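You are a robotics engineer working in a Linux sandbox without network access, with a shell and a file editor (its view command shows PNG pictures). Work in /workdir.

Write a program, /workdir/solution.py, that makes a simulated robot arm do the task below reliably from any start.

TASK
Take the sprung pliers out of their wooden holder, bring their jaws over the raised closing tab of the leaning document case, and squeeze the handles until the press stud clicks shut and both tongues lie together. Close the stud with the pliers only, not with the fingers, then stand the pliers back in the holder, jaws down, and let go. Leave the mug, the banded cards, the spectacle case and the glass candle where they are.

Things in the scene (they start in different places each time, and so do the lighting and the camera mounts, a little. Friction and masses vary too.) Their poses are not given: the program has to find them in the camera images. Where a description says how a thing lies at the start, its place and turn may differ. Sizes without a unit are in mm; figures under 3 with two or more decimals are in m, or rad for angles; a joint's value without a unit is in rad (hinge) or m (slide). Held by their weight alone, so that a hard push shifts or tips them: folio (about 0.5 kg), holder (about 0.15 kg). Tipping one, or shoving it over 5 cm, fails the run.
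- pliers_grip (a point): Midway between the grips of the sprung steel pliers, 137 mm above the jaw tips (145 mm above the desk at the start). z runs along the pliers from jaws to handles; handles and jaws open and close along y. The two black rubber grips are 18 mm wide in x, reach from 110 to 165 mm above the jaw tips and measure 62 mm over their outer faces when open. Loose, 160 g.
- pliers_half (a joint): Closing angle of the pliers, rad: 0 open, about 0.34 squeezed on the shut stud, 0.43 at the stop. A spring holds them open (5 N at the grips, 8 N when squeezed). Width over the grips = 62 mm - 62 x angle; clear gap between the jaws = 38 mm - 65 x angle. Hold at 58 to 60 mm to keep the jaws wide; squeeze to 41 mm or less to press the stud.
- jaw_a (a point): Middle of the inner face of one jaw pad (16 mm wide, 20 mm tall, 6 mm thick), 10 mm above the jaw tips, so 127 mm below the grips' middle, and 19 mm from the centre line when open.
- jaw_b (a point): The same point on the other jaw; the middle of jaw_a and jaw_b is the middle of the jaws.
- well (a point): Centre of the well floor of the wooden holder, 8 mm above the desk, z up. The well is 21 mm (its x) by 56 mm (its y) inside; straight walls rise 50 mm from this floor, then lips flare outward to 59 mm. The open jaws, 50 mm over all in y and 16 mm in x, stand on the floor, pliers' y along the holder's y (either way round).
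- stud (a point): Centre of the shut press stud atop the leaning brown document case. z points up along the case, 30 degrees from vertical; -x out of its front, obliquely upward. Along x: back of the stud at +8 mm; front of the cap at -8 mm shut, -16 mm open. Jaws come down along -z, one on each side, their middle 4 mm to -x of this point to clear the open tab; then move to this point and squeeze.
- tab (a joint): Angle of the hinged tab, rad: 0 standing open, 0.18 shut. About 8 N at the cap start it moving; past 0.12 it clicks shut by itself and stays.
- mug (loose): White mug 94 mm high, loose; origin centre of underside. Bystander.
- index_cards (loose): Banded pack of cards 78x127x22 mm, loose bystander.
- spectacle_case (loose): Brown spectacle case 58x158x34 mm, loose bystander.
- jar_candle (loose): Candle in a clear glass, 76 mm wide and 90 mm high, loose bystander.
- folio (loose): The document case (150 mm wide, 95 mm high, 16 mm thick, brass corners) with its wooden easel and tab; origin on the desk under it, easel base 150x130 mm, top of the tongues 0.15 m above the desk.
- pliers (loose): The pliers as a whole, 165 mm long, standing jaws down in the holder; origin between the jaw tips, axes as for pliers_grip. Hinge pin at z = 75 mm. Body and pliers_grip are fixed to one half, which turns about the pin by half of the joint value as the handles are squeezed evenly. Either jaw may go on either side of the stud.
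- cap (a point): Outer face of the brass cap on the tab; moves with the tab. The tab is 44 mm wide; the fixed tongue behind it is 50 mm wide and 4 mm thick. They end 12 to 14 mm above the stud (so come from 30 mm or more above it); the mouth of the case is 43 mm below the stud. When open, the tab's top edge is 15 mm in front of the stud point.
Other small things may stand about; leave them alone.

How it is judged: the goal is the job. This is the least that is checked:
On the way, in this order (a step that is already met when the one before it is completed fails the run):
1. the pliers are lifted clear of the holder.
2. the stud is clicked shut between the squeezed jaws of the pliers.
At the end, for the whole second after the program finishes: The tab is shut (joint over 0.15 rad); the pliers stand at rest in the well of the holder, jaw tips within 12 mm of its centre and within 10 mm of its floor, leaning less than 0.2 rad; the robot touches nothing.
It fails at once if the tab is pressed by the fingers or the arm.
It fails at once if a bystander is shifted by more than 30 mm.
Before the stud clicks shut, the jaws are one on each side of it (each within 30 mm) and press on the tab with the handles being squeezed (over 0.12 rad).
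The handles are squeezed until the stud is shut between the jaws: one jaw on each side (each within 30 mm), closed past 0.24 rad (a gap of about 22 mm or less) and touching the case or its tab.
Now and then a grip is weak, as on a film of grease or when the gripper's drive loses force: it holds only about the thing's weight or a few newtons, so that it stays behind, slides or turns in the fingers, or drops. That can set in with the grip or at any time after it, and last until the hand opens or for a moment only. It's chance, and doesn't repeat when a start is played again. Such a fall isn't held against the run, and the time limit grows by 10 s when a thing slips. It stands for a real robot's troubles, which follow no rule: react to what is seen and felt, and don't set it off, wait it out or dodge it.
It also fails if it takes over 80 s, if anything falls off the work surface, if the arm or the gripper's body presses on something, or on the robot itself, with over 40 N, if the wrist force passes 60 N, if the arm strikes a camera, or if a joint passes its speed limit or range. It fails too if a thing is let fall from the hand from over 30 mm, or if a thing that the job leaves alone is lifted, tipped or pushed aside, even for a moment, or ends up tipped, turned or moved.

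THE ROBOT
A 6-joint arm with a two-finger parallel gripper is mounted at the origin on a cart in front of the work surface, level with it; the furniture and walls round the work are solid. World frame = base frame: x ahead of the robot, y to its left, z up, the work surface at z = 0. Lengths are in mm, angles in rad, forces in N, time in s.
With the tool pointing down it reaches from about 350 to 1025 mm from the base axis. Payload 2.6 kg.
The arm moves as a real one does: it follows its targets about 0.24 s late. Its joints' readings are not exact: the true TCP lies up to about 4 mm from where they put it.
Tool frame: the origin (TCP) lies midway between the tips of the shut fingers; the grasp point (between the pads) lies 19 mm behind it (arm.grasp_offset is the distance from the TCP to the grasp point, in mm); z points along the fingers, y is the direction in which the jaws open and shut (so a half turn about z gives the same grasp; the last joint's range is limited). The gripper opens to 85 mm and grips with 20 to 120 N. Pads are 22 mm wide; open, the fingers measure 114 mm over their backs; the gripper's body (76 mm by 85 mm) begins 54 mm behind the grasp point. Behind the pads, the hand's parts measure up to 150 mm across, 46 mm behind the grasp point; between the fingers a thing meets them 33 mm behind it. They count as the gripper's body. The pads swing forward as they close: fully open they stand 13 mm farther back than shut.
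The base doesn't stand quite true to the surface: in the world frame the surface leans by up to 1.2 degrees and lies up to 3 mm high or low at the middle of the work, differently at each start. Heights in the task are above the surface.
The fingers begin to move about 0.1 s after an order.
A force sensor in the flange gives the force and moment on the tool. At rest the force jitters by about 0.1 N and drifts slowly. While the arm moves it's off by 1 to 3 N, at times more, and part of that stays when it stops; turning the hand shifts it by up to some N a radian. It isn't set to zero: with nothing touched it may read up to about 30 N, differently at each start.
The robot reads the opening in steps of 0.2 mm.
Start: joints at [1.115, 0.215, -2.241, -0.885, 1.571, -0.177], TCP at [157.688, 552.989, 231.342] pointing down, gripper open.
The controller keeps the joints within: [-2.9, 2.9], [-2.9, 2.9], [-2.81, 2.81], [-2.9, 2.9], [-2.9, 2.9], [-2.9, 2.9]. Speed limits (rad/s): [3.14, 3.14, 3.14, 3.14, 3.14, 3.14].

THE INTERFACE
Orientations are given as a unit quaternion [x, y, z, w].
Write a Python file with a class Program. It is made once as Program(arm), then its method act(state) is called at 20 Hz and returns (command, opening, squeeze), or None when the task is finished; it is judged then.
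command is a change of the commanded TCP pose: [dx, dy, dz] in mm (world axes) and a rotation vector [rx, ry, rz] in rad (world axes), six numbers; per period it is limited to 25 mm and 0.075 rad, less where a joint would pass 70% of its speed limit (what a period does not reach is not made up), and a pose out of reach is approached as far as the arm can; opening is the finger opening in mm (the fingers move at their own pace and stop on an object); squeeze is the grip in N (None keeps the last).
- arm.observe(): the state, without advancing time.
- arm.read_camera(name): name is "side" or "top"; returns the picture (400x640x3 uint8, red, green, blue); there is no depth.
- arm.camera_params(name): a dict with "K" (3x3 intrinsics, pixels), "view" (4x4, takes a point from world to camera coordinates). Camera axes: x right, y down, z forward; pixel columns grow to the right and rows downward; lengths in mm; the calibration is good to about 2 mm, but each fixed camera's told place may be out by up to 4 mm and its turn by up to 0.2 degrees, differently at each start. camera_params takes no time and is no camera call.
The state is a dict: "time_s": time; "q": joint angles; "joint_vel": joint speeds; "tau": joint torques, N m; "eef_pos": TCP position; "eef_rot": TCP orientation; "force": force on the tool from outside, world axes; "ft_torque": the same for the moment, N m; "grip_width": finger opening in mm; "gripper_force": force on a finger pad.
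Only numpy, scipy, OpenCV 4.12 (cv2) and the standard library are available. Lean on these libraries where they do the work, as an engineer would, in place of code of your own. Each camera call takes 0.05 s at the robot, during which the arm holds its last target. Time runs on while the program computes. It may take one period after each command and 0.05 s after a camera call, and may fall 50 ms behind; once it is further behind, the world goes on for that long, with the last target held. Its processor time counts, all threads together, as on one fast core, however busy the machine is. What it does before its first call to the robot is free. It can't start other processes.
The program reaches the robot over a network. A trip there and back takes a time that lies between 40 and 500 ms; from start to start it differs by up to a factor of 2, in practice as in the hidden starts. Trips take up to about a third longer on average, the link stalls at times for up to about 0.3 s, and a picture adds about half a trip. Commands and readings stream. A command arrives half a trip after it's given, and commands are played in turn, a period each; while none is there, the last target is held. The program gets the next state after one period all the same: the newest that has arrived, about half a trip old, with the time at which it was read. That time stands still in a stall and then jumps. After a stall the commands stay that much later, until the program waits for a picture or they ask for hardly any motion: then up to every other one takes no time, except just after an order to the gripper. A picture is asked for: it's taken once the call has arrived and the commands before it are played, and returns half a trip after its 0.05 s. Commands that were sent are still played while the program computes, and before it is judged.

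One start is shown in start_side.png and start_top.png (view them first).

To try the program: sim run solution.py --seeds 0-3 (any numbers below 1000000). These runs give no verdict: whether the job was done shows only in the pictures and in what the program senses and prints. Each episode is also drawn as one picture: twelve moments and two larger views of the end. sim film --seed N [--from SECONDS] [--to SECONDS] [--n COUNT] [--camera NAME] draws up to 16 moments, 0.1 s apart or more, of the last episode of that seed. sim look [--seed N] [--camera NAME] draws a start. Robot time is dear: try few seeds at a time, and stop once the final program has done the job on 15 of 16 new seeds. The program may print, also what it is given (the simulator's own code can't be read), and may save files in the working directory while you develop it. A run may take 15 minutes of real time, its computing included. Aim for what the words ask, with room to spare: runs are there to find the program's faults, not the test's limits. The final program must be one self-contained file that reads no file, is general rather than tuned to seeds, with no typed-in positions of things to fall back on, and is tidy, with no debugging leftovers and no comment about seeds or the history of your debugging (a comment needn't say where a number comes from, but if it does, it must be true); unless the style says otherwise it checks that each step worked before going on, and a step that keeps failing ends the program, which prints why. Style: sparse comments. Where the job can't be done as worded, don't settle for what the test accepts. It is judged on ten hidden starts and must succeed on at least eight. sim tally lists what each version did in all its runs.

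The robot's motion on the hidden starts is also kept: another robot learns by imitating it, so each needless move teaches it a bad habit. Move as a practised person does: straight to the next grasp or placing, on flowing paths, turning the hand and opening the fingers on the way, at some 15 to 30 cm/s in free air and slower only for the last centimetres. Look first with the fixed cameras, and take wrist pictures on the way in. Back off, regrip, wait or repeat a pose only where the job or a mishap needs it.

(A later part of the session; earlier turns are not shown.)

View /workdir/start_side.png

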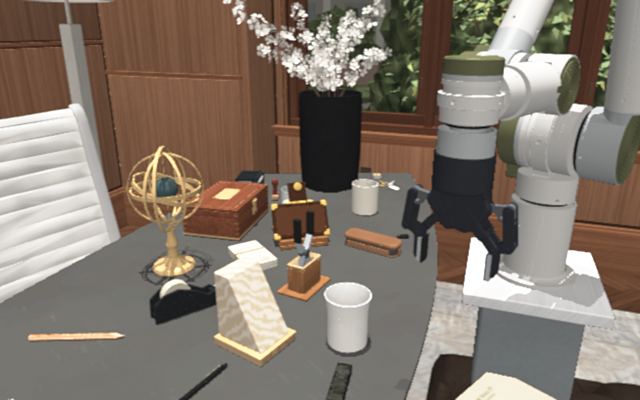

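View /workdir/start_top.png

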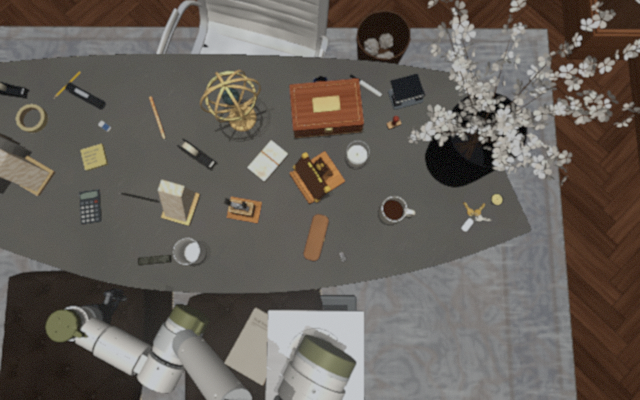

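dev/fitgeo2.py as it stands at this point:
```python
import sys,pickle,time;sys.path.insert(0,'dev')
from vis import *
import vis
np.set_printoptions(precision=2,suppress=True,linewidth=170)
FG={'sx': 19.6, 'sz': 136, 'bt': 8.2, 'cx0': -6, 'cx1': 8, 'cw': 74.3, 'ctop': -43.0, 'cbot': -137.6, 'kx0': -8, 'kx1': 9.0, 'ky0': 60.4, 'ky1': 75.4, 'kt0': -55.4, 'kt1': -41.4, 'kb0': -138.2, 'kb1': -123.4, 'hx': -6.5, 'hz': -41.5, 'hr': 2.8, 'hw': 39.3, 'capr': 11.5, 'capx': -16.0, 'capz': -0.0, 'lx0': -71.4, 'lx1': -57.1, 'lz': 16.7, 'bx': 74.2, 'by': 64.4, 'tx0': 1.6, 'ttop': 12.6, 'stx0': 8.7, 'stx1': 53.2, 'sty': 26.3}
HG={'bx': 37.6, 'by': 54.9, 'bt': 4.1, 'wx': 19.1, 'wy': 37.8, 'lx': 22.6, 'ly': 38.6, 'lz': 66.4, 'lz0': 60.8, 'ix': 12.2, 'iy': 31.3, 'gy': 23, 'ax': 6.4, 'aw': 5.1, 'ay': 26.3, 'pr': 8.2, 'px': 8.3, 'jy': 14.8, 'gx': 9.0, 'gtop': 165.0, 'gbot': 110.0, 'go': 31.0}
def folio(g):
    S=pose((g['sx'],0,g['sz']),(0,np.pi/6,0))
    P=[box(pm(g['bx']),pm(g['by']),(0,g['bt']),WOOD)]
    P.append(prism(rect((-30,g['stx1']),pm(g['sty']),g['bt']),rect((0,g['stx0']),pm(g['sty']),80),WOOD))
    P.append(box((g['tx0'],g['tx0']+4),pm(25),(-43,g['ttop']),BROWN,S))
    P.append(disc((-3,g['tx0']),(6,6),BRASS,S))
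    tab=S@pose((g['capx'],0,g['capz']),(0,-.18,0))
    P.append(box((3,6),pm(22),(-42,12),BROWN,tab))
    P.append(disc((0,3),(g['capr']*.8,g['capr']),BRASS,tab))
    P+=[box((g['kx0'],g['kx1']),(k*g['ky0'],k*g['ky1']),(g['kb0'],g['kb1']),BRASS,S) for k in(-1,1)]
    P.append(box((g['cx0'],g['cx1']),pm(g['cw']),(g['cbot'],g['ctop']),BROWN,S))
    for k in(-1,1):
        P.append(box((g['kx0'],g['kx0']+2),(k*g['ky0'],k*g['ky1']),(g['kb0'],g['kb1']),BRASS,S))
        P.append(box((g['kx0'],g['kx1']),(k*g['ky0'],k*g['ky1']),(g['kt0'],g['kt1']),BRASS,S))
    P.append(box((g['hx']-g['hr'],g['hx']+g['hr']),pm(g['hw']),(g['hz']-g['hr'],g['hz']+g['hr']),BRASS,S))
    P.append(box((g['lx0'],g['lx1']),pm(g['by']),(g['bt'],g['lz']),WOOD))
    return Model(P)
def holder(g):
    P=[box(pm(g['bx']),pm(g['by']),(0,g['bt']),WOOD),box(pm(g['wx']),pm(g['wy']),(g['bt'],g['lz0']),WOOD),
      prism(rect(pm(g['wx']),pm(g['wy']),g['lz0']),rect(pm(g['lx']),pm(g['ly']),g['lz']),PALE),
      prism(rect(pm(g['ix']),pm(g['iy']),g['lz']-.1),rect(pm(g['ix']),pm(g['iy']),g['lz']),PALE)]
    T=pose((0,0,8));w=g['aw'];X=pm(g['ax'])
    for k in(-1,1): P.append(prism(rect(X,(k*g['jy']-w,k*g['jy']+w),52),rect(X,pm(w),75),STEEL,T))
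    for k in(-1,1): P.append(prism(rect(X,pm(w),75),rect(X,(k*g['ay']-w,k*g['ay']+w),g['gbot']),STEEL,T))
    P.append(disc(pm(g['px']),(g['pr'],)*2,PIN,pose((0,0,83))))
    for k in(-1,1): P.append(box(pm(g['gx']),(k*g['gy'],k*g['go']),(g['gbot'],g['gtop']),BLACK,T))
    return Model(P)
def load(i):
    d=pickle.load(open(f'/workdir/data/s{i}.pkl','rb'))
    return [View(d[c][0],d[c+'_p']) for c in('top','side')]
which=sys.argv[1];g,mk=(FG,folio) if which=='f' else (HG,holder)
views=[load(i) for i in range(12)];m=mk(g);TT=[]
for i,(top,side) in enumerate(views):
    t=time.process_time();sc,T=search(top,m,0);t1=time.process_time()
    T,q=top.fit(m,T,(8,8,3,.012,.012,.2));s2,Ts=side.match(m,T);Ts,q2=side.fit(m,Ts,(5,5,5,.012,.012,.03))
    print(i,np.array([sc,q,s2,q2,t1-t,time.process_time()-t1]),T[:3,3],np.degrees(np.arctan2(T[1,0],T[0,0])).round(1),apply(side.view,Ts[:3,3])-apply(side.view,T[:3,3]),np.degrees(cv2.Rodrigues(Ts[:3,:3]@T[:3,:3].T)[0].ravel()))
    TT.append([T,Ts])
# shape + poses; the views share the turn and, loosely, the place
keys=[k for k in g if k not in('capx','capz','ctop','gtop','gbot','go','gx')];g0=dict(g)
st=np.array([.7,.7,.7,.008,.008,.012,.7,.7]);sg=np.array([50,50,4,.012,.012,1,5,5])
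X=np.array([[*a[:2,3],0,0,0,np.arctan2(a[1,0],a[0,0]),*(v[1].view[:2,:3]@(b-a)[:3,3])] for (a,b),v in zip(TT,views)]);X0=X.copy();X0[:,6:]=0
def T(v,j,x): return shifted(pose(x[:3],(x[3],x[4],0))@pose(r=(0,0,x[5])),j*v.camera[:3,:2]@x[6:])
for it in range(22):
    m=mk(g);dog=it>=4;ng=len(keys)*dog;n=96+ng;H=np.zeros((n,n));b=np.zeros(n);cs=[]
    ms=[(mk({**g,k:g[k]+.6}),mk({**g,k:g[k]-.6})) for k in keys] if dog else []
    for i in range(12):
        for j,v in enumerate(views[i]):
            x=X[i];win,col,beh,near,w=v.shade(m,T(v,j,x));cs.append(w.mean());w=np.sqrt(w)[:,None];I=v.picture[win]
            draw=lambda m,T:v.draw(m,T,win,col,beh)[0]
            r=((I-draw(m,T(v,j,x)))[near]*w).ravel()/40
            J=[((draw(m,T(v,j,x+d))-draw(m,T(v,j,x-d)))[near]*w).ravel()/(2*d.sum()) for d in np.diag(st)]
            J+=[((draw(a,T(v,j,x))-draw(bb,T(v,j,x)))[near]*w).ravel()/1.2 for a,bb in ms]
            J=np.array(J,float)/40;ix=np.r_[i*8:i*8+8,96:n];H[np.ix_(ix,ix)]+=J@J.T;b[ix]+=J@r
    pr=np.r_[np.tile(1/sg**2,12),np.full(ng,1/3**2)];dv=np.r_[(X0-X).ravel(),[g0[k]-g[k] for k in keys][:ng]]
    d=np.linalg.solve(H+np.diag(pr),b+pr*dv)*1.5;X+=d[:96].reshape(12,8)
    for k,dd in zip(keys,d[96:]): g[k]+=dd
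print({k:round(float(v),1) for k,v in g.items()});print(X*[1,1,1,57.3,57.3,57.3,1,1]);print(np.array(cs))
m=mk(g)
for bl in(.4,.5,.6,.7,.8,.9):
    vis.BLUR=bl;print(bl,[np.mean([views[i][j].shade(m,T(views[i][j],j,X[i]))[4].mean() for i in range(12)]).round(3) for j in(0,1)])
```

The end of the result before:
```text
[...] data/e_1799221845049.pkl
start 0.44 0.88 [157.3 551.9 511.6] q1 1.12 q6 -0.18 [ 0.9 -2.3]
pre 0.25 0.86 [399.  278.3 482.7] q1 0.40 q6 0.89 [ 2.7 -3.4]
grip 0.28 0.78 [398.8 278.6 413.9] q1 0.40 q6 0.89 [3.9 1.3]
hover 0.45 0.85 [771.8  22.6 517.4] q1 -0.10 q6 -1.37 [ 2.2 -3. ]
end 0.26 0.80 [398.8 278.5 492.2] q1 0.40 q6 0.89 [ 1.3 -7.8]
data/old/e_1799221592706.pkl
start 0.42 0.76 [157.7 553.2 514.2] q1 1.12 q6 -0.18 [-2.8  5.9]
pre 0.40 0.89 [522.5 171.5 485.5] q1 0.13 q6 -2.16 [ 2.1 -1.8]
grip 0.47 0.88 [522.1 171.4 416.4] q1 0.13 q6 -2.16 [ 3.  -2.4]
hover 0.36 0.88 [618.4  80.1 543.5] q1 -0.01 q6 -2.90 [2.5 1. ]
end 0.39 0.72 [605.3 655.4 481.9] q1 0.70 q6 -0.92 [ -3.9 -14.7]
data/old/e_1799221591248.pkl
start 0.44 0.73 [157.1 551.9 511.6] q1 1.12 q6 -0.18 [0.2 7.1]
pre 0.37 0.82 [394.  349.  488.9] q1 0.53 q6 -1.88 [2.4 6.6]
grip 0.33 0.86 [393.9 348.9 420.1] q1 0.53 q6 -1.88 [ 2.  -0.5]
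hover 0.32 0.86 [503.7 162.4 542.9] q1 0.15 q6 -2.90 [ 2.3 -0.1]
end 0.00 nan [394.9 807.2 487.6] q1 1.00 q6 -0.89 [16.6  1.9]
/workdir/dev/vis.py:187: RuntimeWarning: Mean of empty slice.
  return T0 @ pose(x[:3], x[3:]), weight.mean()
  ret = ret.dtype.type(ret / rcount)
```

```bash
cd /workdir; sed -i "s/keys=\[k for k in g if k not in('capx','capz',/keys=[k for k in g if k not in('sz','bx','capx','capz',/; s/'sz': 136, 'bt': 8.2/'sz': 137.5, 'bt': 10/; s/sg=np.array(\[50,50,4,.012,.012,1,5,5\])/sg=np.array([50,50,2,.003,.003,1,4,3])/" dev/fitgeo2.py; python3 dev/fitgeo2.py f | sed -n 13,26p
cat > solution.py <<'E'
"""Shut the press stud of the document case with the pliers, and stand them back in their holder.

Poses are 4x4 matrices in mm. Things are found by drawing simple models into the camera pictures.
"""
from itertools import product

import cv2
import numpy as np
from numpy.linalg import inv, norm
from scipy import ndimage
from scipy.optimize import least_squares
from scipy.spatial.transform import Rotation

cv2.setNumThreads(1)


# ---------------------------------------------------------------- geometry

def pose(p=(0, 0, 0), r=(0, 0, 0)):
    T = np.eye(4)
    T[:3, :3] = cv2.Rodrigues(np.array(r, float))[0]
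    T[:3, 3] = p
    return T


def apply(T, points):
    return np.asarray(points, float) @ T[:3, :3].T + T[:3, 3]


def shifted(T, d):
    return pose(d) @ T


def raised(T, height):
    return shifted(T, (0, 0, height))


def turn_between(A, B):
    return Rotation.from_matrix(B[:3, :3] @ A[:3, :3].T).as_rotvec()


def upright(p, T):
    return pose(p, (0, 0, np.arctan2(T[1, 0], T[0, 0])))


def hand_pose(state):
    return pose(state["eef_pos"], Rotation.from_quat(state["eef_rot"]).as_rotvec())


PERIOD = 0.05
FLIPS = np.eye(4), pose(r=(0, 0, np.pi))
HOME = pose((157.688, 552.989, 231.342), (0, 0, 1.292)) @ pose(r=(np.pi, 0, 0))  # the arm's first target
WRIST_CAP = pose((0, 0, -284))  # in the tool frame
STUD = pose((20, 0, 137.5), (0, np.pi / 6, 0))  # in the folio's frame
WELL = pose((0, 0, 8))  # in the holder's frame
RIM = 59  # above the well floor
GRIP_HEIGHT, JAW_HEIGHT = 139, 10  # above the jaw tips
OPEN, HOLD, SQUEEZED = 85, 59, 38
GRIP_FORCE = 32
FAST, BRISK, SLOW = 260, 90, 32  # mm/s


# ---------------------------------------------------------------- models

WOOD, PALE, BROWN, BRASS = (185, 125, 70), (205, 170, 115), (75, 42, 26), (205, 168, 80)
STEEL, PIN, BLACK, DESK = (140, 136, 145), (65, 65, 70), (25, 25, 25), (95, 95, 92)
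GREEN, DARK_GREEN, WHITE = (120, 124, 85), (55, 58, 38), (150, 150, 150)


def pm(a, middle=0):
    return middle - a, middle + a


def rect(x, y, z):
    return [(x[0], y[0], z), (x[1], y[0], z), (x[1], y[1], z), (x[0], y[1], z)]


def prism(low, high, colour, T=np.eye(4), smooth=False):
    """A convex part: its faces, centre and colour, and whether all faces are shaded alike."""
    low, high = apply(T, low), apply(T, high)
    sides = [np.array([low[i - 1], low[i], high[i], high[i - 1]]) for i in range(len(low))]
    return [high, low] + sides, (low + high).mean(0) / 2, colour, smooth


def box(x, y, z, colour, T=np.eye(4)):
    return prism(rect(x, y, z[0]), rect(x, y, z[1]), colour, T)


def disc(x, radii, colour, T, sides=10):
    a = np.linspace(0, 2 * np.pi, sides, endpoint=False)
    ends = [np.c_[np.full(sides, u), r * np.cos(a), r * np.sin(a)] for u, r in zip(x, radii)]
    return prism(*ends, colour, T, smooth=sides <= 10)


def end_face(part):
    return part[0][:1], *part[1:]


class Model:
    """Convex parts. The loose ones are painted from far to near, then the others in their order."""

    def __init__(self, parts, loose=()):
        faces, normals, centres, colours = [], [], [], [(0, 0, 0)]
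        self.labels = []
        for polygons, centre, colour, smooth in [*loose, *parts]:
            for i, f in enumerate(polygons):
                if i == 0 or not smooth:
                    colours.append(colour)
                n = np.cross(f[1] - f[0], f[2] - f[1])
                normals.append(n * np.sign(n @ (f.mean(0) - centre)))
                faces.append(f)
                centres.append(centre)
                self.labels.append(len(colours) - 1)
        self.points = np.vstack(faces)
        self.starts = np.cumsum([0] + [len(f) for f in faces])
        self.normals, self.centres = np.array(normals), np.array(centres)
        self.colours = np.array(colours, np.float32)
        self.loose = np.arange(len(faces)) < sum(len(part[0]) for part in loose)

    def faces_seen_from(self, eye):
        front = np.flatnonzero(((eye - self.points[self.starts[:-1]]) * self.normals).sum(1) > 0)
        depth = norm(self.centres[front] - eye, axis=1) * self.loose[front]
        return front[np.argsort(-depth, kind="stable")]


def folio_model():
    tab = STUD @ pose((-16, 0, 0), (0, -.18, 0))
    sides = (60.3, 75.4), (-75.4, -60.3)
    return Model([
        box(pm(74.4), pm(64.4), (0, 10), WOOD),
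        prism(rect((-30, 53), pm(26), 10), rect((0, 8), pm(26), 80), WOOD),
        box((2, 6), pm(25), (-43, 12.4), BROWN, STUD),
        disc((-3, 2), (6, 6), BRASS, STUD),
        box((3, 6), pm(22), (-42, 12), BROWN, tab),
        disc((0, 3), (9.2, 11.5), BRASS, tab),
        *[box((-5.5, 8.4), y, (-137.3, -123.2), BRASS, STUD) for y in sides],
        box((-1.5, 7), pm(74.3), (-137.8, -43), BROWN, STUD),
        *[box((-5.5, -3.5), y, (-137.3, -123.2), BRASS, STUD) for y in sides],
        *[box((-5.5, 8.4), y, (-54.4, -41.3), BRASS, STUD) for y in sides],
        box(pm(2.4, -5.4), pm(39.3), pm(2.4, -41.6), BRASS, STUD),
        box((-72, -57), pm(64.4), (10, 18), WOOD)])


def holder_parts():
    return [box(pm(37.6), pm(55), (0, 4), WOOD),
            box(pm(19.3), pm(37.7), (4, 61), WOOD),
            prism(rect(pm(19.3), pm(37.7), 61), rect(pm(22.6), pm(38.9), 66.5), PALE),
            end_face(box(pm(12.2), pm(31), (66, 66.5), PALE))]


def pliers_parts(bottom, top, base=np.eye(4)):
    """Pin and limbs of the open pliers between two heights above the jaw tips."""
    z, y, half = np.transpose([(0, 20.2, 3), (45, 19.5, 3.3), (75, 0, 4.2), (110, -26.5, 4.2), (165, -27, 4.2)])
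    levels = np.unique(np.clip(z, bottom, top))
    pin, limbs = [], []
    for flip in FLIPS:
        T = base @ flip
        cuts = [rect(pm(7.6), pm(np.interp(h, z, half), np.interp(h, z, y)), h) for h in levels]
        limbs += [prism(a, b, BLACK if h >= 110 else STEEL, T) for a, b, h in zip(cuts, cuts[1:], levels)]
        if bottom < 75 < top:
            pin.append(end_face(disc((0, 8.4), (9.5, 9.5), PIN, T @ pose((0, 0, 75)))))
    return pin, limbs


def wrist_model():
    axis = pose(r=(0, -np.pi / 2, 0))
    return Model([disc((17, 25), (37, 37), WHITE, axis, 20),
                  disc((0, 17), (34.5, 37), DARK_GREEN, axis, 20),
                  end_face(disc((1, 0), (34.5, 34.5), GREEN, axis, 20))])


def full_holder_model():
    pin, limbs = pliers_parts(52, 165, WELL)
    return Model(holder_parts() + sorted(limbs, key=lambda part: part[1][2]) + pin)


FOLIO, WRIST = folio_model(), wrist_model()
FULL_HOLDER, EMPTY_HOLDER = full_holder_model(), Model(holder_parts())
PLIERS = Model(*pliers_parts(0, 165))
HELD_PLIERS = Model(*pliers_parts(0, 122))
STANDING_PLIERS = Model(*pliers_parts(60, 165))


# ---------------------------------------------------------------- vision

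FINE = 4  # supersampling of the drawn models
BLUR = 0.7  # of the cameras, in pixels


def features(rgb):
    r, g, b = cv2.split(rgb)
    return cv2.merge([(r + g + b) / 4, r - b, r - g])


def mismatch(difference):
    return (difference ** 2).sum(-1) / 30 ** 2


class View:
    """One picture with its camera and, optionally, an earlier picture of what lies behind the pliers."""

    def __init__(self, picture, K, view, before=None):
        self.picture = np.asarray(picture, np.float32)
        self.K, self.view, self.before = np.array(K, float), np.array(view, float), before
        self.camera = inv(self.view)
        self.eye = self.camera[:3, 3]

    def project(self, points):
        q = apply(self.view, points) @ self.K.T
        return q[..., :2] / q[..., 2:]

    def ray(self, pixel):
        return self.camera[:3, :3] @ np.linalg.solve(self.K, [*pixel, 1])

    def at_height(self, pixel, z):
        d = self.ray(pixel)
        return self.eye + d * (z - self.eye[2]) / d[2]

    def lowered(self, T, z):
        """The pose moved along its line of sight to a height."""
        return shifted(T, self.at_height(self.project(T[:3, 3]), z) - T[:3, 3])

    def window(self, points, margin):
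        uv = self.project(points)
        size = self.picture.shape[1::-1]
        low = np.clip(uv.min(0) - margin, 0, np.subtract(size, 8)).astype(int)
        high = np.clip(uv.max(0) + margin + 1, low + 8, size).astype(int)
        return np.s_[low[1]:high[1], low[0]:high[0]]

    def labels(self, model, T, window):
        rows, cols = window
        uv = (self.project(apply(T, model.points)) - (cols.start, rows.start) + .5) * FINE - .5
        uv = np.round(uv * 16).astype(np.int32)
        out = np.zeros(((rows.stop - rows.start) * FINE, (cols.stop - cols.start) * FINE), np.uint8)
        for i in model.faces_seen_from((self.eye - T[:3, 3]) @ T[:3, :3]):
            cv2.fillConvexPoly(out, uv[model.starts[i]:model.starts[i + 1]], model.labels[i], 8, 4)
        return out

    def draw(self, model, T, window, colours, behind):
        table = np.zeros((256, 1, 4), np.uint8)
        table[:len(colours), 0, :3] = np.clip(colours, 0, 255)
        table[0, 0] = 0, 0, 0, 255
        fine = cv2.LUT(cv2.merge([self.labels(model, T, window)] * 4), table)
        out = cv2.resize(fine, None, fx=1 / FINE, fy=1 / FINE, interpolation=cv2.INTER_AREA)
        out = cv2.GaussianBlur(out.astype(np.float32), (5, 5), BLUR)
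        clear = out[..., 3:] / 255
        return out[..., :3] + clear * np.float32(behind), 1 - clear[..., 0]

    def peak(self, score, T, area, window):
        """The best score of a template taken in window and slid over area, and T moved there."""
        _, best, _, peak = cv2.minMaxLoc(np.nan_to_num(score, posinf=0))
        pixel = self.project(T[:3, 3]) + peak + (area[1].start - window[1].start, area[0].start - window[0].start)
        return best, shifted(T, self.eye + self.ray(pixel) * apply(self.view, T[:3, 3])[2] - T[:3, 3])

    def match(self, model, T, area=None):
        """Correlates the model's colours with the picture, in an area or else close around T."""
        points = apply(T, model.points)
        window = self.window(points, 3)
        drawn, cover = self.draw(model, T, window, model.colours, DESK)
        mask = None if area else cv2.dilate((cover > .3).astype(np.uint8), None)
        area = area or self.window(points, 10)
        score = cv2.matchTemplate(features(self.picture[area]), features(drawn), cv2.TM_CCOEFF_NORMED, mask=mask)
        return self.peak(score, T, area, window)

    def match_change(self, model, T, reach):
        """Correlates the model's outline with what has changed since the earlier picture, shadows aside."""
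        points = apply(T, model.points)
        window, area = self.window(points, 3), self.window(points, 3 + reach)
        new, old = self.picture[area], self.before[area]
        shadow = np.clip((new * old).sum(2) / (1 + (old * old).sum(2)), .7, 1.03)[..., None]
        change = np.minimum(norm(new - shadow * old, axis=2), 30) * (np.ptp(new, axis=2) < 35)
        cover = self.draw(model, T, window, model.colours, DESK)[1]
        return self.peak(cv2.matchTemplate(change.astype(np.float32), cover, cv2.TM_CCOEFF_NORMED), T, area, window)

    def without(self, model, T):
        """The picture with the model painted out."""
        window = self.window(apply(T, model.points), 8)
        mask = cv2.dilate((self.draw(model, T, window, model.colours, DESK)[1] > .2).astype(np.uint8), None)
        picture = self.picture.copy()
        picture[window] = cv2.inpaint(picture[window].astype(np.uint8), mask, 2, cv2.INPAINT_TELEA)
        return picture


class Comparison:
    """A model laid over a view, with the colours of its faces and of the background estimated."""

    def __init__(self, view, model, T):
        self.view, self.model, self.T = view, model, T
        self.window = view.window(apply(T, model.points), 5)
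        self.seen, labels = view.picture[self.window], view.labels(model, T, self.window)
        h, w = self.seen.shape[:2]
        used = np.union1d([0, 1], np.flatnonzero(np.bincount(labels.ravel())))
        index = np.zeros(256, int)
        index[used] = np.arange(len(used))
        cell = (np.arange(h * FINE) // FINE)[:, None] * w + np.arange(w * FINE) // FINE
        share = np.bincount((cell * len(used) + index[labels]).ravel(), minlength=h * w * len(used))
        share = cv2.GaussianBlur(share.reshape(h, w, -1).astype(np.float32) / FINE ** 2, (5, 5), BLUR)
        self.near = cv2.dilate((share[..., 0] < .7).astype(np.uint8), None) > 0
        outside = tuple(ndimage.distance_transform_edt(self.near, return_distances=False, return_indices=True))
        self.behind = self.seen[outside]
        if view.before is not None:
            before = view.before[self.window]
            self.behind = self.behind + before - before[outside]

        A, y = share[self.near][:, 1:], (self.seen - share[..., :1] * self.behind)[self.near]
        usual = model.colours[used[1:]]
        self.weight = np.ones(len(A), np.float32)
        for _ in range(3):
            Aw = A.T * self.weight
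            found = np.linalg.solve(Aw @ A + .3 * np.eye(len(usual)), Aw @ y + .3 * usual)
            lit = usual * np.clip((found * usual).sum(1) / (usual ** 2).sum(1), .3, 2.2)[:, None]
            found = lit + np.clip(found - lit, -20, 20)
            self.weight = 1 / (1 + mismatch(y - A @ found))
        self.colours = model.colours.copy()
        self.colours[used[1:]] = found
        bare = np.log1p(mismatch((self.seen - self.behind)[self.near])).sum()
        self.evidence = bare + np.log(self.weight).sum()
        self.presence = self.evidence / (bare + .1 * len(A) + 1)

    def residual(self, T):
        drawn = self.view.draw(self.model, T, self.window, self.colours, self.behind)[0]
        return ((self.seen - drawn)[self.near] * np.sqrt(self.weight)[:, None]).ravel() / 40


def fit(views, model, T0, spread, pivot=(0, 0, 0), rounds=8):
    """Robust Gauss-Newton on a pose. spread: the prior for shift and turn about pivot, in the model's frame."""
    steps = np.array([.7, .7, .7, .01, .01, .015])
    prior = np.diag(1 / np.square(spread))
    x = np.zeros(6)

    def at(x):
        return T0 @ pose(x[:3] + pivot, x[3:]) @ pose(np.negative(pivot))

    for i in range(rounds):
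        laid = [Comparison(view, model, at(x)) for view in views]
        errors = [np.concatenate([c.residual(at(x + d)) for c in laid])
                  for d in np.vstack([np.diag(steps), -np.diag(steps), np.zeros(6)])]
        J = np.subtract(errors[6:12], errors[:6]) / (2 * steps[:, None])
        step = np.linalg.solve(J @ J.T + prior, J @ errors[12] - prior @ x)
        x = x + step * (1.6 if i < rounds - 1 else 1)
        if np.abs(step / steps).max() < .1:
            break
    return at(x)


def search(top, model, name):
    """Finds an upright model on the desk, within the arm's reach."""
    area = top.window(rect((280, 850), pm(520), 0), 0)
    yaws = np.linspace(0, 2 * np.pi, 30, endpoint=False)
    rough = sorted((top.match(model, pose((565, 0, 0), (0, 0, yaw)), area) for yaw in yaws), key=lambda m: -m[0])
    close = [top.match(model, top.lowered(T, 0) @ pose(r=(0, 0, turn)))
             for _, T in rough[:6] for turn in (-.1, 0, .1)]
    score, T = max(close, key=lambda m: m[0])
    if score < .5:
        raise Failure(f"the {name} is not to be seen")
    return fit([top], model, top.lowered(T, 0), (8, 8, 3, .012, .012, .2))


def survey(top, side, hand):
    """Poses of holder and folio, and both cameras' view matrices corrected to agree with them and the wrist."""
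    marks = np.array([(0, 0, 70), STUD[:3, 3]])
    found, sightings = [], []
    for i, (model, name) in enumerate([(FULL_HOLDER, "holder"), (FOLIO, "document case")]):
        T = search(top, model, name)
        found.append(T)
        sightings.append((0, i, apply(T, marks[i]), .7))
        T = fit([side], model, side.match(model, T)[1], (5, 5, 5, .012, .012, .03))
        if Comparison(side, model, T).presence > .35:
            sightings.append((1, i, apply(T, marks[i]), 1))
    cap = hand @ WRIST_CAP
    T = fit([top], WRIST, top.match(WRIST, cap)[1], (5, 5, 5, .003, .003, .003))
    if Comparison(top, WRIST, T).presence > .5:
        sightings.append((0, 2, T[:3, 3], 1.8))

    # Unknowns: each camera's shift and turn, the desk's height and slopes, and the two marks.
    spread = np.r_[np.tile([2, 2, 2, .0017, .0017, .0017], 2), 1.7, .009, .009, np.tile([50, 50, 1], 2)]
    guesses = np.array([apply(upright((*T[:2, 3], 0), T), mark) for T, mark in zip(found, marks)])

    def unpack(x):
        x = x * spread
        views = [pose(e[:3], e[3:]) @ v.view for e, v in zip(x[:12].reshape(2, 6), (top, side))]
        points = guesses + x[15:].reshape(2, 3)
        points[:, 2] += x[12] + (points[:, :2] - points[:, :2].mean(0)) @ x[13:15]
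        return views, [*points, cap[:3, 3]]

    def residuals(x):
        views, points = unpack(x)
        out = [x]
        for camera, i, seen, sigma in sightings:
            p, q = apply(views[camera], points[i]), apply((top, side)[camera].view, seen)
            out.append((p[:2] - q[:2] * p[2] / q[2]) / sigma)
        return np.concatenate(out)

    views, points = unpack(least_squares(residuals, np.zeros(len(spread)), method="lm").x)
    holder, folio = [upright(p, T) @ pose(-mark) for p, T, mark in zip(points, found, marks)]
    return holder, folio, views


def locate_held(side, top, expected):
    """Pose of the pliers in the hand, or None if they can't be made out."""
    spread, pivot = (4, 1, 6, .025, .06, .015), (0, 0, GRIP_HEIGHT)

    def refine(T):
        return Comparison(side, HELD_PLIERS, fit([side], HELD_PLIERS, T, spread, pivot, 6))

    best = refine(expected)
    if best.presence < .6:
        guesses = []
        for turn in np.arange(-.56, .57, .07):
            T = expected @ pose(pivot, (0, turn, 0)) @ pose((0, 0, -GRIP_HEIGHT - 12))
            score, moved = side.match_change(HELD_PLIERS, T, 12)
            # The fingers leave no play along y, so the shift is put into x and z.
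            shift = np.linalg.solve(np.c_[T[:2 + 1, [0, 2]], side.eye - moved[:3, 3]], (moved - T)[:3, 3])
            guesses.append((score, T @ pose((np.clip(shift[0], -15, 15), 0, np.clip(shift[1], -35, 35)))))
        guesses.sort(key=lambda g: -g[0])
        other = max((refine(T) for _, T in guesses[:3]), key=lambda c: c.evidence)
        if other.evidence > 1.15 * best.evidence + 10:
            best, expected = other, other.T
    if best.presence < .25:
        return None
    if top and Comparison(top, HELD_PLIERS, best.T).presence > .25:
        return fit([side, top], HELD_PLIERS, best.T, spread, pivot, 6)
    return best.T


# ---------------------------------------------------------------- paths

def last_joint(T):
    """Angle of the arm's last joint for a tool pose."""
    wrist = apply(T, (0, 0, -230))
    heading = np.arctan2(wrist[1], wrist[0]) - np.arcsin(102 / norm(wrist[:2]))
    link = np.cross(T[:3, 2], (-np.sin(heading), np.cos(heading), 0))
    return np.arctan2(-link @ T[:3, 1], link @ T[:3, 0])


def curve(A, B, via=(), n=40):
    """Poses along a Bezier curve from A to B, the turn eased in and out."""
    u = np.linspace(0, 1, n + 1)[1:]
    points = np.array([A[:3, 3], *via, B[:3, 3]])[:, None]
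    while len(points) > 1:
        points = points[:-1] * (1 - u[:, None]) + points[1:] * u[:, None]
    R = Rotation.from_rotvec(np.outer(u * u * (3 - 2 * u), turn_between(A, B))) * Rotation.from_matrix(A[:3, :3])
    return [pose(p, r) for p, r in zip(points[0], R.as_rotvec())]


def turning_cost(poses):
    """Total turn of the hand through the poses, with a high price on nearing the last joint's limit."""
    pairs = list(zip(poses, poses[1:]))
    angles = np.unwrap([last_joint(T) for T in poses[:1] + [T for A, B in pairs for T in curve(A, B, n=8)]])
    return sum(norm(turn_between(A, B)) for A, B in pairs) + 50 * max(0, np.abs(angles).max() - 2.6)


def timed(start, legs, acceleration=650):
    """One pose per period along legs of (end pose, speed, *via points), without stops between them."""
    path, limit = [start], [0]
    for end, speed, *via in legs:
        limit[-1] = min(limit[-1], speed)
        path += curve(path[-1], end, via)
        limit += [speed] * (len(path) - len(limit))
    limit[-1] = 0
    path = np.array(path)
    R = Rotation.from_matrix(path[:, :3, :3])
    turns = (R[1:] * R[:-1].inv()).as_rotvec()
    ds = np.hypot(norm(np.diff(path[:, :3, 3], axis=0), axis=1), 200 * norm(turns, axis=1)) + 1e-6
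    s = np.r_[0, np.cumsum(ds)]
    v = np.sqrt((np.square(limit) + 2 * acceleration * np.abs(s[:, None] - s)).min(1))
    t = np.r_[0, np.cumsum(2 * ds / (v[1:] + v[:-1]))]
    for k in np.interp(np.arange(PERIOD, t[-1] + PERIOD, PERIOD), t, np.arange(len(t))):
        i = min(int(k), len(ds) - 1)
        T = pose(r=turns[i] * (k - i)) @ path[i]
        T[:3, 3] = path[i, :3, 3] + (path[i + 1, :3, 3] - path[i, :3, 3]) * (k - i)
        yield T


# ---------------------------------------------------------------- the job

class Failure(Exception):
    """The job can't go on."""


class Lost(Exception):
    """The pliers are neither in the hand nor known to stand in the holder."""


class Program:
    def __init__(self, arm):
        self.arm = arm
        self.state, self.target, self.opening = None, HOME, OPEN
        self.cameras = {name: arm.camera_params(name) for name in ("top", "side")}
        self.backdrops = {}
        self.holder = self.folio = self.well = self.stud = None
        self.grasp = pose((0, 0, GRIP_HEIGHT - arm.grasp_offset), (np.pi, 0, 0))  # pliers in the tool frame
        self.in_hand = None
        self.shut = False
        self.steps = self.job()

    def act(self, state):
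        self.state = state
        try:
            target = next(self.steps, None)
        except Failure as why:
            print("Stopped:", why)
            return None
        if target is None:
            return None
        command = np.r_[(target - self.target)[:3, 3], turn_between(self.target, target)]
        self.target = target
        return command, self.opening, GRIP_FORCE

    def job(self):
        self.look_at_scene()
        pliers = self.holder @ WELL
        for _ in range(6):
            try:
                yield from self.pick_up(pliers)
                if not self.shut:
                    yield from self.close_stud()
                yield from self.put_back()
                pliers = self.holder @ WELL
            except Lost as why:
                print("Recovering:", why)
                raise Failure("lost")
            if self.shut:
                print("Done: the stud is shut and the pliers stand in the holder.")
                return
        raise Failure("the job kept failing")

    # Motion and touch

    def step(self, target):
        yield target
        if self.in_hand is not None and not self.holding():
            self.in_hand = None
            raise Lost("the pliers left the fingers")

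    def holding(self):
        return self.state["gripper_force"] > .5 or self.state["grip_width"] > HOLD + 1.5

    def wait(self, seconds, until=lambda: False):
        for _ in range(round(seconds / PERIOD)):
            if until():
                break
            yield from self.step(self.target)
        return until()

    def arrived(self):
        near = norm(self.state["eef_pos"] - self.target[:3, 3]) < 4
        return near and np.abs(self.state["joint_vel"]).max() < .02

    def move(self, *legs, until=lambda: False):
        for target in timed(self.target, legs):
            if until():
                return
            yield from self.step(target)

    def settle(self):
        yield from self.wait(2, self.arrived)
        if norm(self.state["eef_pos"] - self.target[:3, 3]) > 12:
            raise Failure("the arm does not reach its target")

    def feeler(self, axis, threshold):
        """A test for a push along axis, beyond the force felt now."""
        rest = self.state["force"]
        return lambda: (self.state["force"] - rest) @ axis > threshold

    def hand_for(self, pliers):
        return pliers @ inv(self.in_hand)

    # Looking

    def look(self, name):
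        camera = self.cameras[name]
        return View(self.arm.read_camera(name), camera["K"], camera["view"], self.backdrops.get(name))

    def look_at_scene(self):
        top, side = self.look("top"), self.look("side")
        self.holder, self.folio, views = survey(top, side, hand_pose(self.arm.observe()))
        for name, seen, view in zip(("top", "side"), (top, side), views):
            self.cameras[name] = {"K": seen.K, "view": view}
            self.backdrops[name] = View(seen.picture, seen.K, view).without(STANDING_PLIERS, self.holder @ WELL)

    def look_at_grip(self, side, top=None):
        hand = hand_pose(self.arm.observe())
        pliers = locate_held(side, top, hand @ self.in_hand)
        if pliers is not None:
            self.in_hand = inv(hand) @ pliers

    # Steps of the job

    def stud_pose(self):
        """Pose of the pliers with the middle of their jaws at the stud."""
        return self.folio @ STUD @ pose((0, 0, -JAW_HEIGHT), (0, 0, np.pi / 2))

    def pick_up(self, pliers):
        to_hand = inv(self.grasp)
        first, second = min(product(FLIPS, FLIPS), key=lambda f: turning_cost(
            [self.target, pliers @ f[0] @ to_hand, self.stud_pose() @ f[1] @ to_hand]))
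        self.well, self.stud = self.holder @ WELL @ first, self.stud_pose() @ second
        hand = pliers @ first @ to_hand
        self.opening = OPEN
        over = hand @ pose((0, 0, -50))
        rise = min(70, norm((over - self.target)[:2, 3]) / 2)
        yield from self.move((over, FAST, apply(over, (0, 0, -rise))), (hand, BRISK))
        yield from self.wait(.2)
        self.opening = HOLD
        yield from self.wait(1.5, lambda: self.state["grip_width"] < HOLD + 1.5)
        yield from self.wait(.1)
        if not self.holding():
            raise Lost("the fingers closed on nothing")
        self.in_hand = self.grasp

    def slipped(self):
        change = inv(self.grasp) @ self.in_hand
        x, _, z = apply(change, (0, 0, GRIP_HEIGHT)) - (0, 0, GRIP_HEIGHT)
        return z < -9 or abs(x) > 9 or norm(turn_between(np.eye(4), change)) > .17

    def close_stud(self):
        """Returns early, with the pliers still in the hand, if they need a fresh grip."""
        axes = (self.folio @ STUD)[:3, :3]

        def at(back, up):
            return self.hand_for(shifted(self.stud, axes @ (back, 0, up)))

        clear, hover = raised(self.target, RIM + 25), at(-4, 52)
        yield from self.move((raised(self.target, 25), BRISK), (clear, FAST),
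                             (hover, FAST, raised(clear, 110)[:3, 3], at(-4, 110)[:3, 3]))
        for nudge in (0, 0, -3, 3):
            yield from self.settle()
            self.look_at_grip(self.look("side"), self.look("top"))
            if self.slipped():
                print("The pliers have slipped: taking a fresh grip.")
                return
            touch = self.feeler(axes[:, 2], 4)
            yield from self.move((at(nudge - 4, 30), BRISK), (at(nudge - 4, 3), SLOW), until=touch)
            yield from self.wait(.3, touch)
            if touch():
                print("A jaw met the tab: backing off.")
            else:
                for width in np.linspace(HOLD, SQUEEZED, 16):
                    self.opening = width
                    yield from self.step(at(nudge - 4 * np.clip((width - 45) / 8, 0, 1), 3))
                self.shut = yield from self.wait(1.5, self.stud_felt)
                self.opening = HOLD
                yield from self.wait(.3)
                if self.shut:
                    return
                print("The stud was not felt to shut.")
            yield from self.move((shifted(self.target, axes[:, 2] * 45), BRISK))

    def stud_felt(self):
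        # Narrower than the open tab allows, yet harder than the pliers' spring alone.
        return self.state["grip_width"] < 43 and self.state["gripper_force"] > 17

    def put_back(self):
        def at(up):
            return self.hand_for(raised(self.well, up))

        free = self.target @ pose((0, 0, -35))
        yield from self.move((free, BRISK), (at(RIM + 30), FAST, apply(free, (0, 0, -70)), at(RIM + 150)[:3, 3]))
        for nudge in (0, 0, 5, -5):
            yield from self.settle()
            self.look_at_grip(self.look("side"))
            touch = self.feeler((0, 0, 1), 3.5)
            yield from self.move((at(RIM + 8), BRISK), (at(RIM - 12), SLOW), (at(12), BRISK), (at(-2), SLOW), until=touch)
            yield from self.wait(.3, touch)
            if (hand_pose(self.state) @ self.in_hand - self.well)[2, 3] < 22:
                break
            print("The jaws met the rim: backing off.")
            yield from self.move((at(RIM + 30), BRISK))
        else:
            raise Failure("the pliers do not go into the well")
        self.in_hand, self.opening = None, OPEN
        yield from self.wait(.3)
        yield from self.move((self.target @ pose((0, 0, -70)), FAST))
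        yield from self.settle()
        self.look("side")
E
cat > dev/wrap.py <<'E'


import pickle as _pk, time as _tm
np.set_printoptions(precision=1,suppress=True,linewidth=200)
_P=Program
class _Arm:
    def __init__(s,a,o): s.a=a;s.o=o;s.grasp_offset=a.grasp_offset
    def observe(s): return s.a.observe()
    def camera_params(s,n): return s.a.camera_params(n)
    def read_camera(s,n):
        im=s.a.read_camera(n);o=s.o
        o._pics.append(dict(name=n,im=im,st=s.a.observe(),cam=dict(o.cameras[n]),in_hand=o.in_hand,holder=o.holder,folio=o.folio,tag=o._tag()));return im
class Program(_P):
    def __init__(s,arm):
        s._log=[];s._pics=[];super().__init__(_Arm(arm,s))
    def _tag(s):
        g=s.steps;n=[]
        while g is not None: n.append(g.gi_code.co_name);g=g.gi_yieldfrom
        return '/'.join(x for x in n[1:] if x!='step')
    def look_at_grip(s,*a):
        t=_tm.process_time();super().look_at_grip(*a);c=inv(s.grasp)@s.in_hand
        print('  t=%.1f'%s.state['time_s'],'tips',c[:3,3],'turn deg',np.degrees(turn_between(np.eye(4),c)),'pres',[round(float(Comparison(v,HELD_PLIERS,hand_pose(s.arm.observe())@s.in_hand).presence),2) for v in a if v],'cpu %.2f'%(_tm.process_time()-t))
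    def act(s,st):
        try: r=super().act(st)
        except Exception:
            import traceback;print(traceback.format_exc());r=None
        if r is None:
            n='/workdir/data/r_%d.pkl'%(_tm.time()*1000%1e8);_pk.dump((s._log,s._pics,s.backdrops),open(n,'wb'));print(n)
        else: s._log.append(dict(st,cmd=s.target,open=s.opening,tag=s._tag()))
        return r
E
cat > dev/t5.py <<'E'
import sys,pickle,time,glob;sys.path.insert(0,'.')
from solution import *
np.set_printoptions(precision=1,suppress=True,linewidth=200)
for i in range(12):
    d=pickle.load(open(f'data/s{i}.pkl','rb'));V=[View(d[c][0],d[c+'_p']['K'],d[c+'_p']['view']) for c in('top','side')]
    t=time.process_time();h,f,vs=survey(*V,hand_pose(d['st']));t=time.process_time()-t
    top=V[0];cap=hand_pose(d['st'])@WRIST_CAP;T=fit([top],WRIST,top.match(WRIST,cap)[1],(5,5,5,.003,.003,.003))
    W=[View(v.picture,v.K,x) for v,x in zip(V,vs)]
    print(i,h[:3,3],f[:3,3],'%.2f'%t,'cap %.2f'%Comparison(top,WRIST,T).presence,(top.lowered(T,cap[2,3])-cap)[:2,3],[round(float(Comparison(v,m,X).presence),2) for m,X in((FULL_HOLDER,h),(FOLIO,f),(STANDING_PLIERS,h@WELL)) for v in W],[(inv(x)@v.view@f-f)[:3,3] for v,x in zip(V,vs)])
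E
python3 dev/t5.py
```

```text
{'sx': 20.4, 'sz': 137.5, 'bt': 9.0, 'cx0': -2.6, 'cx1': 6.4, 'cw': 74.0, 'ctop': -43.0, 'cbot': -138.0, 'kx0': -6.0, 'kx1': 7.8, 'ky0': 60.2, 'ky1': 75.3, 'kt0': -54.4, 'kt1': -41.4, 'kb0': -137.2, 'kb1': -123.5, 'hx': -5.8, 'hz': -41.6, 'hr': 2.5, 'hw': 39.2, 'capr': 11.5, 'capx': -16.0, 'capz': -0.0, 'lx0': -68.7, 'lx1': -63.1, 'lz': 16.7, 'bx': 74.2, 'by': 64.2, 'tx0': 2.3, 'ttop': 12.3, 'stx0': 7.4, 'stx1': 53.3, 'sty': 26.4}
[[ 459.99   10.68    0.92    0.31    0.19  -67.09    3.19    4.29]
 [ 565.65  128.64   -6.39    0.08    0.49  -45.92    0.38   -8.27]
 [ 540.3  -107.94   -0.21    0.38   -0.15  -78.79   -2.11    7.03]
 [ 551.21   98.93    0.54    0.16   -0.85  -19.43   -1.11   -1.35]
 [ 575.2    61.51   -3.71   -0.08    0.52  -74.04   -4.48   -2.96]
 [ 468.84  -52.18    3.11    0.54   -0.02  -63.75   -1.67    2.96]
 [ 525.64 -162.4     2.92    0.02    0.26  -65.41    1.28    0.7 ]
 [ 550.7    26.91    0.14    0.47   -0.37  -77.29    1.08   -3.16]
 [ 521.45  -54.32   -2.32   -0.18    0.1   -47.45    1.22   -7.55]
 [ 475.86  -66.82   -0.22   -0.25    0.48  -42.75    0.05    7.25]
 [ 532.13   -4.21    0.95    0.26    0.43  -79.95   -0.97    1.74]
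 [ 472.94 -111.97   -1.35   -0.1    -0.38  -90.1   -13.36   -1.71]]
[0.84 0.87 0.85 0.71 0.73 0.76 0.89 0.74 0.86 0.69 0.86 0.8  0.9  0.83 0.87 0.73 0.88 0.76 0.86 0.86 0.89 0.71 0.77 0.82]
0 [ 591.  -130.    -0.7] [457.    8.4  -1.2] 1.58 cap 0.88 [5.7 2.4] [0.79, 0.54, 0.78, 0.84, 0.63, 0.65] [array([-4.2, -1.1, -0.5]), array([-0.3, -1.1,  2.4])]
1 [ 525.6 -276.2    1.3] [567.5 124.   -1. ] 2.11 cap 0.88 [-0.4  4.7] [0.64, 0.75, 0.8, 0.59, 0.54, 0.65] [array([ 0.7, -3.2, -0.7]), array([-1. ,  0.1, -1. ])]
2 [382.5 286.2   1.3] [ 538.8 -110.3   -3.9] 2.09 cap 0.86 [4.5 3.1] [0.53, 0.78, 0.7, 0.77, 0.59, 0.71] [array([-2. , -1.1, -0.5]), array([-2.7, -2.1,  3.6])]
3 [399.3 280.6  -1.2] [548.5  99.6   1.5] 2.20 cap 0.87 [ 0.9 -2.2] [0.81, 0.79, 0.86, 0.71, 0.74, 0.74] [array([-0.3,  1.8,  0.6]), array([-1. , -0.2, -1. ])]
4 [ 489.9 -152.     0.6] [577.2  61.7  -1.1] 1.88 cap 0.87 [0.8 0.9] [0.81, 0.78, 0.85, 0.52, 0.66, 0.69] [array([1.2, 0.1, 0.2]), array([-4.1, -1.3,  0.1])]
5 [389.  350.5   4.4] [468.6 -54.2  -2.6] 2.19 cap 0.87 [ 2.9 -0.5] [0.82, 0.78, 0.8, 0.79, 0.69, 0.71] [array([-1.5,  0.1,  0.3]), array([-2.1,  0.5, -1.5])]
6 [520.3 172.5   0.7] [ 526.2 -163.4    0.2] 2.10 cap 0.88 [ 0.9 -0.2] [0.79, 0.76, 0.85, 0.83, 0.75, 0.67] [array([-0.7, -0. ,  0.1]), array([ 0.2,  0.6, -1.4])]
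7 [ 480.6 -166.9   -0.7] [548.7  24.3   1.6] 1.90 cap 0.88 [0.9 0.3] [0.77, 0.76, 0.8, 0.71, 0.63, 0.65] [array([-0.7, -0.2, -0.1]), array([-0.2,  0.2, -0.8])]
8 [459.9 211.2   1.7] [520.8 -55.4   1.2] 2.05 cap 0.88 [1.4 0.8] [0.75, 0.71, 0.86, 0.69, 0.62, 0.7] [array([-0.6, -1. ,  0.2]), array([-1.1,  1.3, -3.8])]
9 [544.1 299.7  -3.6] [473.2 -66.1  -1.2] 2.04 cap 0.87 [7.9 2.5] [0.64, 0.36, 0.83, 0.84, 0.65, 0.74] [array([-4.7, -0.2, -0.6]), array([-2.6, -3. ,  5.4])]
10 [ 423.3 -293.6   -0.8] [532.5  -6.3  -0.5] 1.77 cap 0.88 [2.4 2.2] [0.78, 0.8, 0.84, 0.49, 0.69, 0.78] [array([-0.9, -0.9, -0.2]), array([-2.1, -1.4,  1.5])]
11 [385.1 365.8  -2.7] [ 477.1 -110.3    0.9] 2.07 cap 0.87 [-3.  -0.1] [0.7, 0.7, 0.72, 0.81, 0.77, 0.69] [array([5.6, 1.3, 0.6]), array([-7.3, -2.6,  0.9])]
```

```bash
cd /workdir; sed -i 's/pm(74.4), pm(64.4), (0, 10)/pm(74.3), pm(64.3), (0, 9.5)/; s/(-5.5, 8.4)/(-6, 7.8)/; s/(-5.5, -3.5)/(-6, -4)/; s/box((-1.5, 7), pm(74.3)/box((-2.6, 6.4), pm(74)/; s/pm(2.4, -5.4), pm(39.3), pm(2.4, -41.6)/pm(2.5, -5.8), pm(39.2), pm(2.5, -41.6)/; s/box((-72, -57), pm(64.4), (10, 18)/box((-70, -61), pm(64.3), (9.5, 17)/; s/STUD = pose((20, 0/STUD = pose((20.4, 0/; s/T\[:2 + 1, /T[:3, /' solution.py
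cat > dev/go.sh <<'E'
#!/bin/bash
cd /workdir; cat solution.py dev/wrap.py $2 > dev/run.py; sim run dev/run.py --seeds $1 | grep -v drawn | sed 's/peaks (.*): //; /printed:/d'
E
chmod +x dev/go.sh
cat > dev/show.py <<'E'
import sys,pickle;sys.path.insert(0,'.')
from solution import *
np.set_printoptions(precision=1,suppress=True,linewidth=200)
log,pics,bd=pickle.load(open(sys.argv[1],'rb'));a,b,k=[float(x) for x in sys.argv[2:5]]
f0=None
for i,l in enumerate(log):
    if a<=l['time_s']<=b and i%k==0:
        H=hand_pose(l)
        if f0 is None:f0=l['force']
        print('%.2f'%l['time_s'],l['tag'],l['cmd'][:3,3],(H-l['cmd'])[:3,3]@H[:3,:3],'F',(l['force']-f0)@H[:3,:3],'%.0f %.1f %.1f'%(l['open'],l['grip_width'],l['gripper_force']))
E
dev/go.sh 0-3
```

```text
seed 0: ran (22.52 s, 1.04 s of it while the program computed)
  {'wrist_N': 7.33, 'joint_speed': 0.34}
      t=9.6 tips [ 2.6 -3.5 -1.6] turn deg [-1.1 -0.3  2.2] pres [0.8, 0.69] cpu 0.08
      t=16.1 tips [ 1.1  1.  -4.6] turn deg [1.  0.4 1.3] pres [0.86] cpu 0.03
    Done: the stud is shut and the pliers stand in the holder.
    /workdir/data/r_22268025.pkl
seed 1: ran (25.23 s, 1.07 s of it while the program computed)
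  {'wrist_N': 7.47, 'joint_speed': 0.34}
      t=11.3 tips [ 5.   0.1 -0.7] turn deg [-0.  -0.5 -2.3] pres [0.82, 0.55] cpu 0.09
      t=18.9 tips [ 0.5 -0.9 -3. ] turn deg [-0.   1.3 -1.2] pres [0.79] cpu 0.03
    Done: the stud is shut and the pliers stand in the holder.
    /workdir/data/r_22270759.pkl
seed 2: ran (23.4 s, 1.19 s of it while the program computed)
  {'wrist_N': 11.77, 'joint_speed': 0.4}
      t=9.4 tips [ 4.6 -1.3 -1.3] turn deg [-0.3 -1.9 -1.2] pres [0.8, 0.64] cpu 0.08
      t=17.3 tips [ 1.4 -1.7 -1.8] turn deg [-0.2 -2.8  0. ] pres [0.72] cpu 0.04
    Done: the stud is shut and the pliers stand in the holder.
    /workdir/data/r_22269986.pkl
seed 3: ran (22.51 s, 1.14 s of it while the program computed)
  {'wrist_N': 12.92, 'joint_speed': 0.43}
      t=8.9 tips [ 1.6  0.6 -1.2] turn deg [ 0.1  0.1 -0.8] pres [0.76, -0.41] cpu 0.05
      t=16.3 tips [ 2.3 -1.7 -1.6] turn deg [-0.9 -0.1  0.6] pres [0.72] cpu 0.03
    Done: the stud is shut and the pliers stand in the holder.
    /workdir/data/r_22268754.pkl
4 run
```

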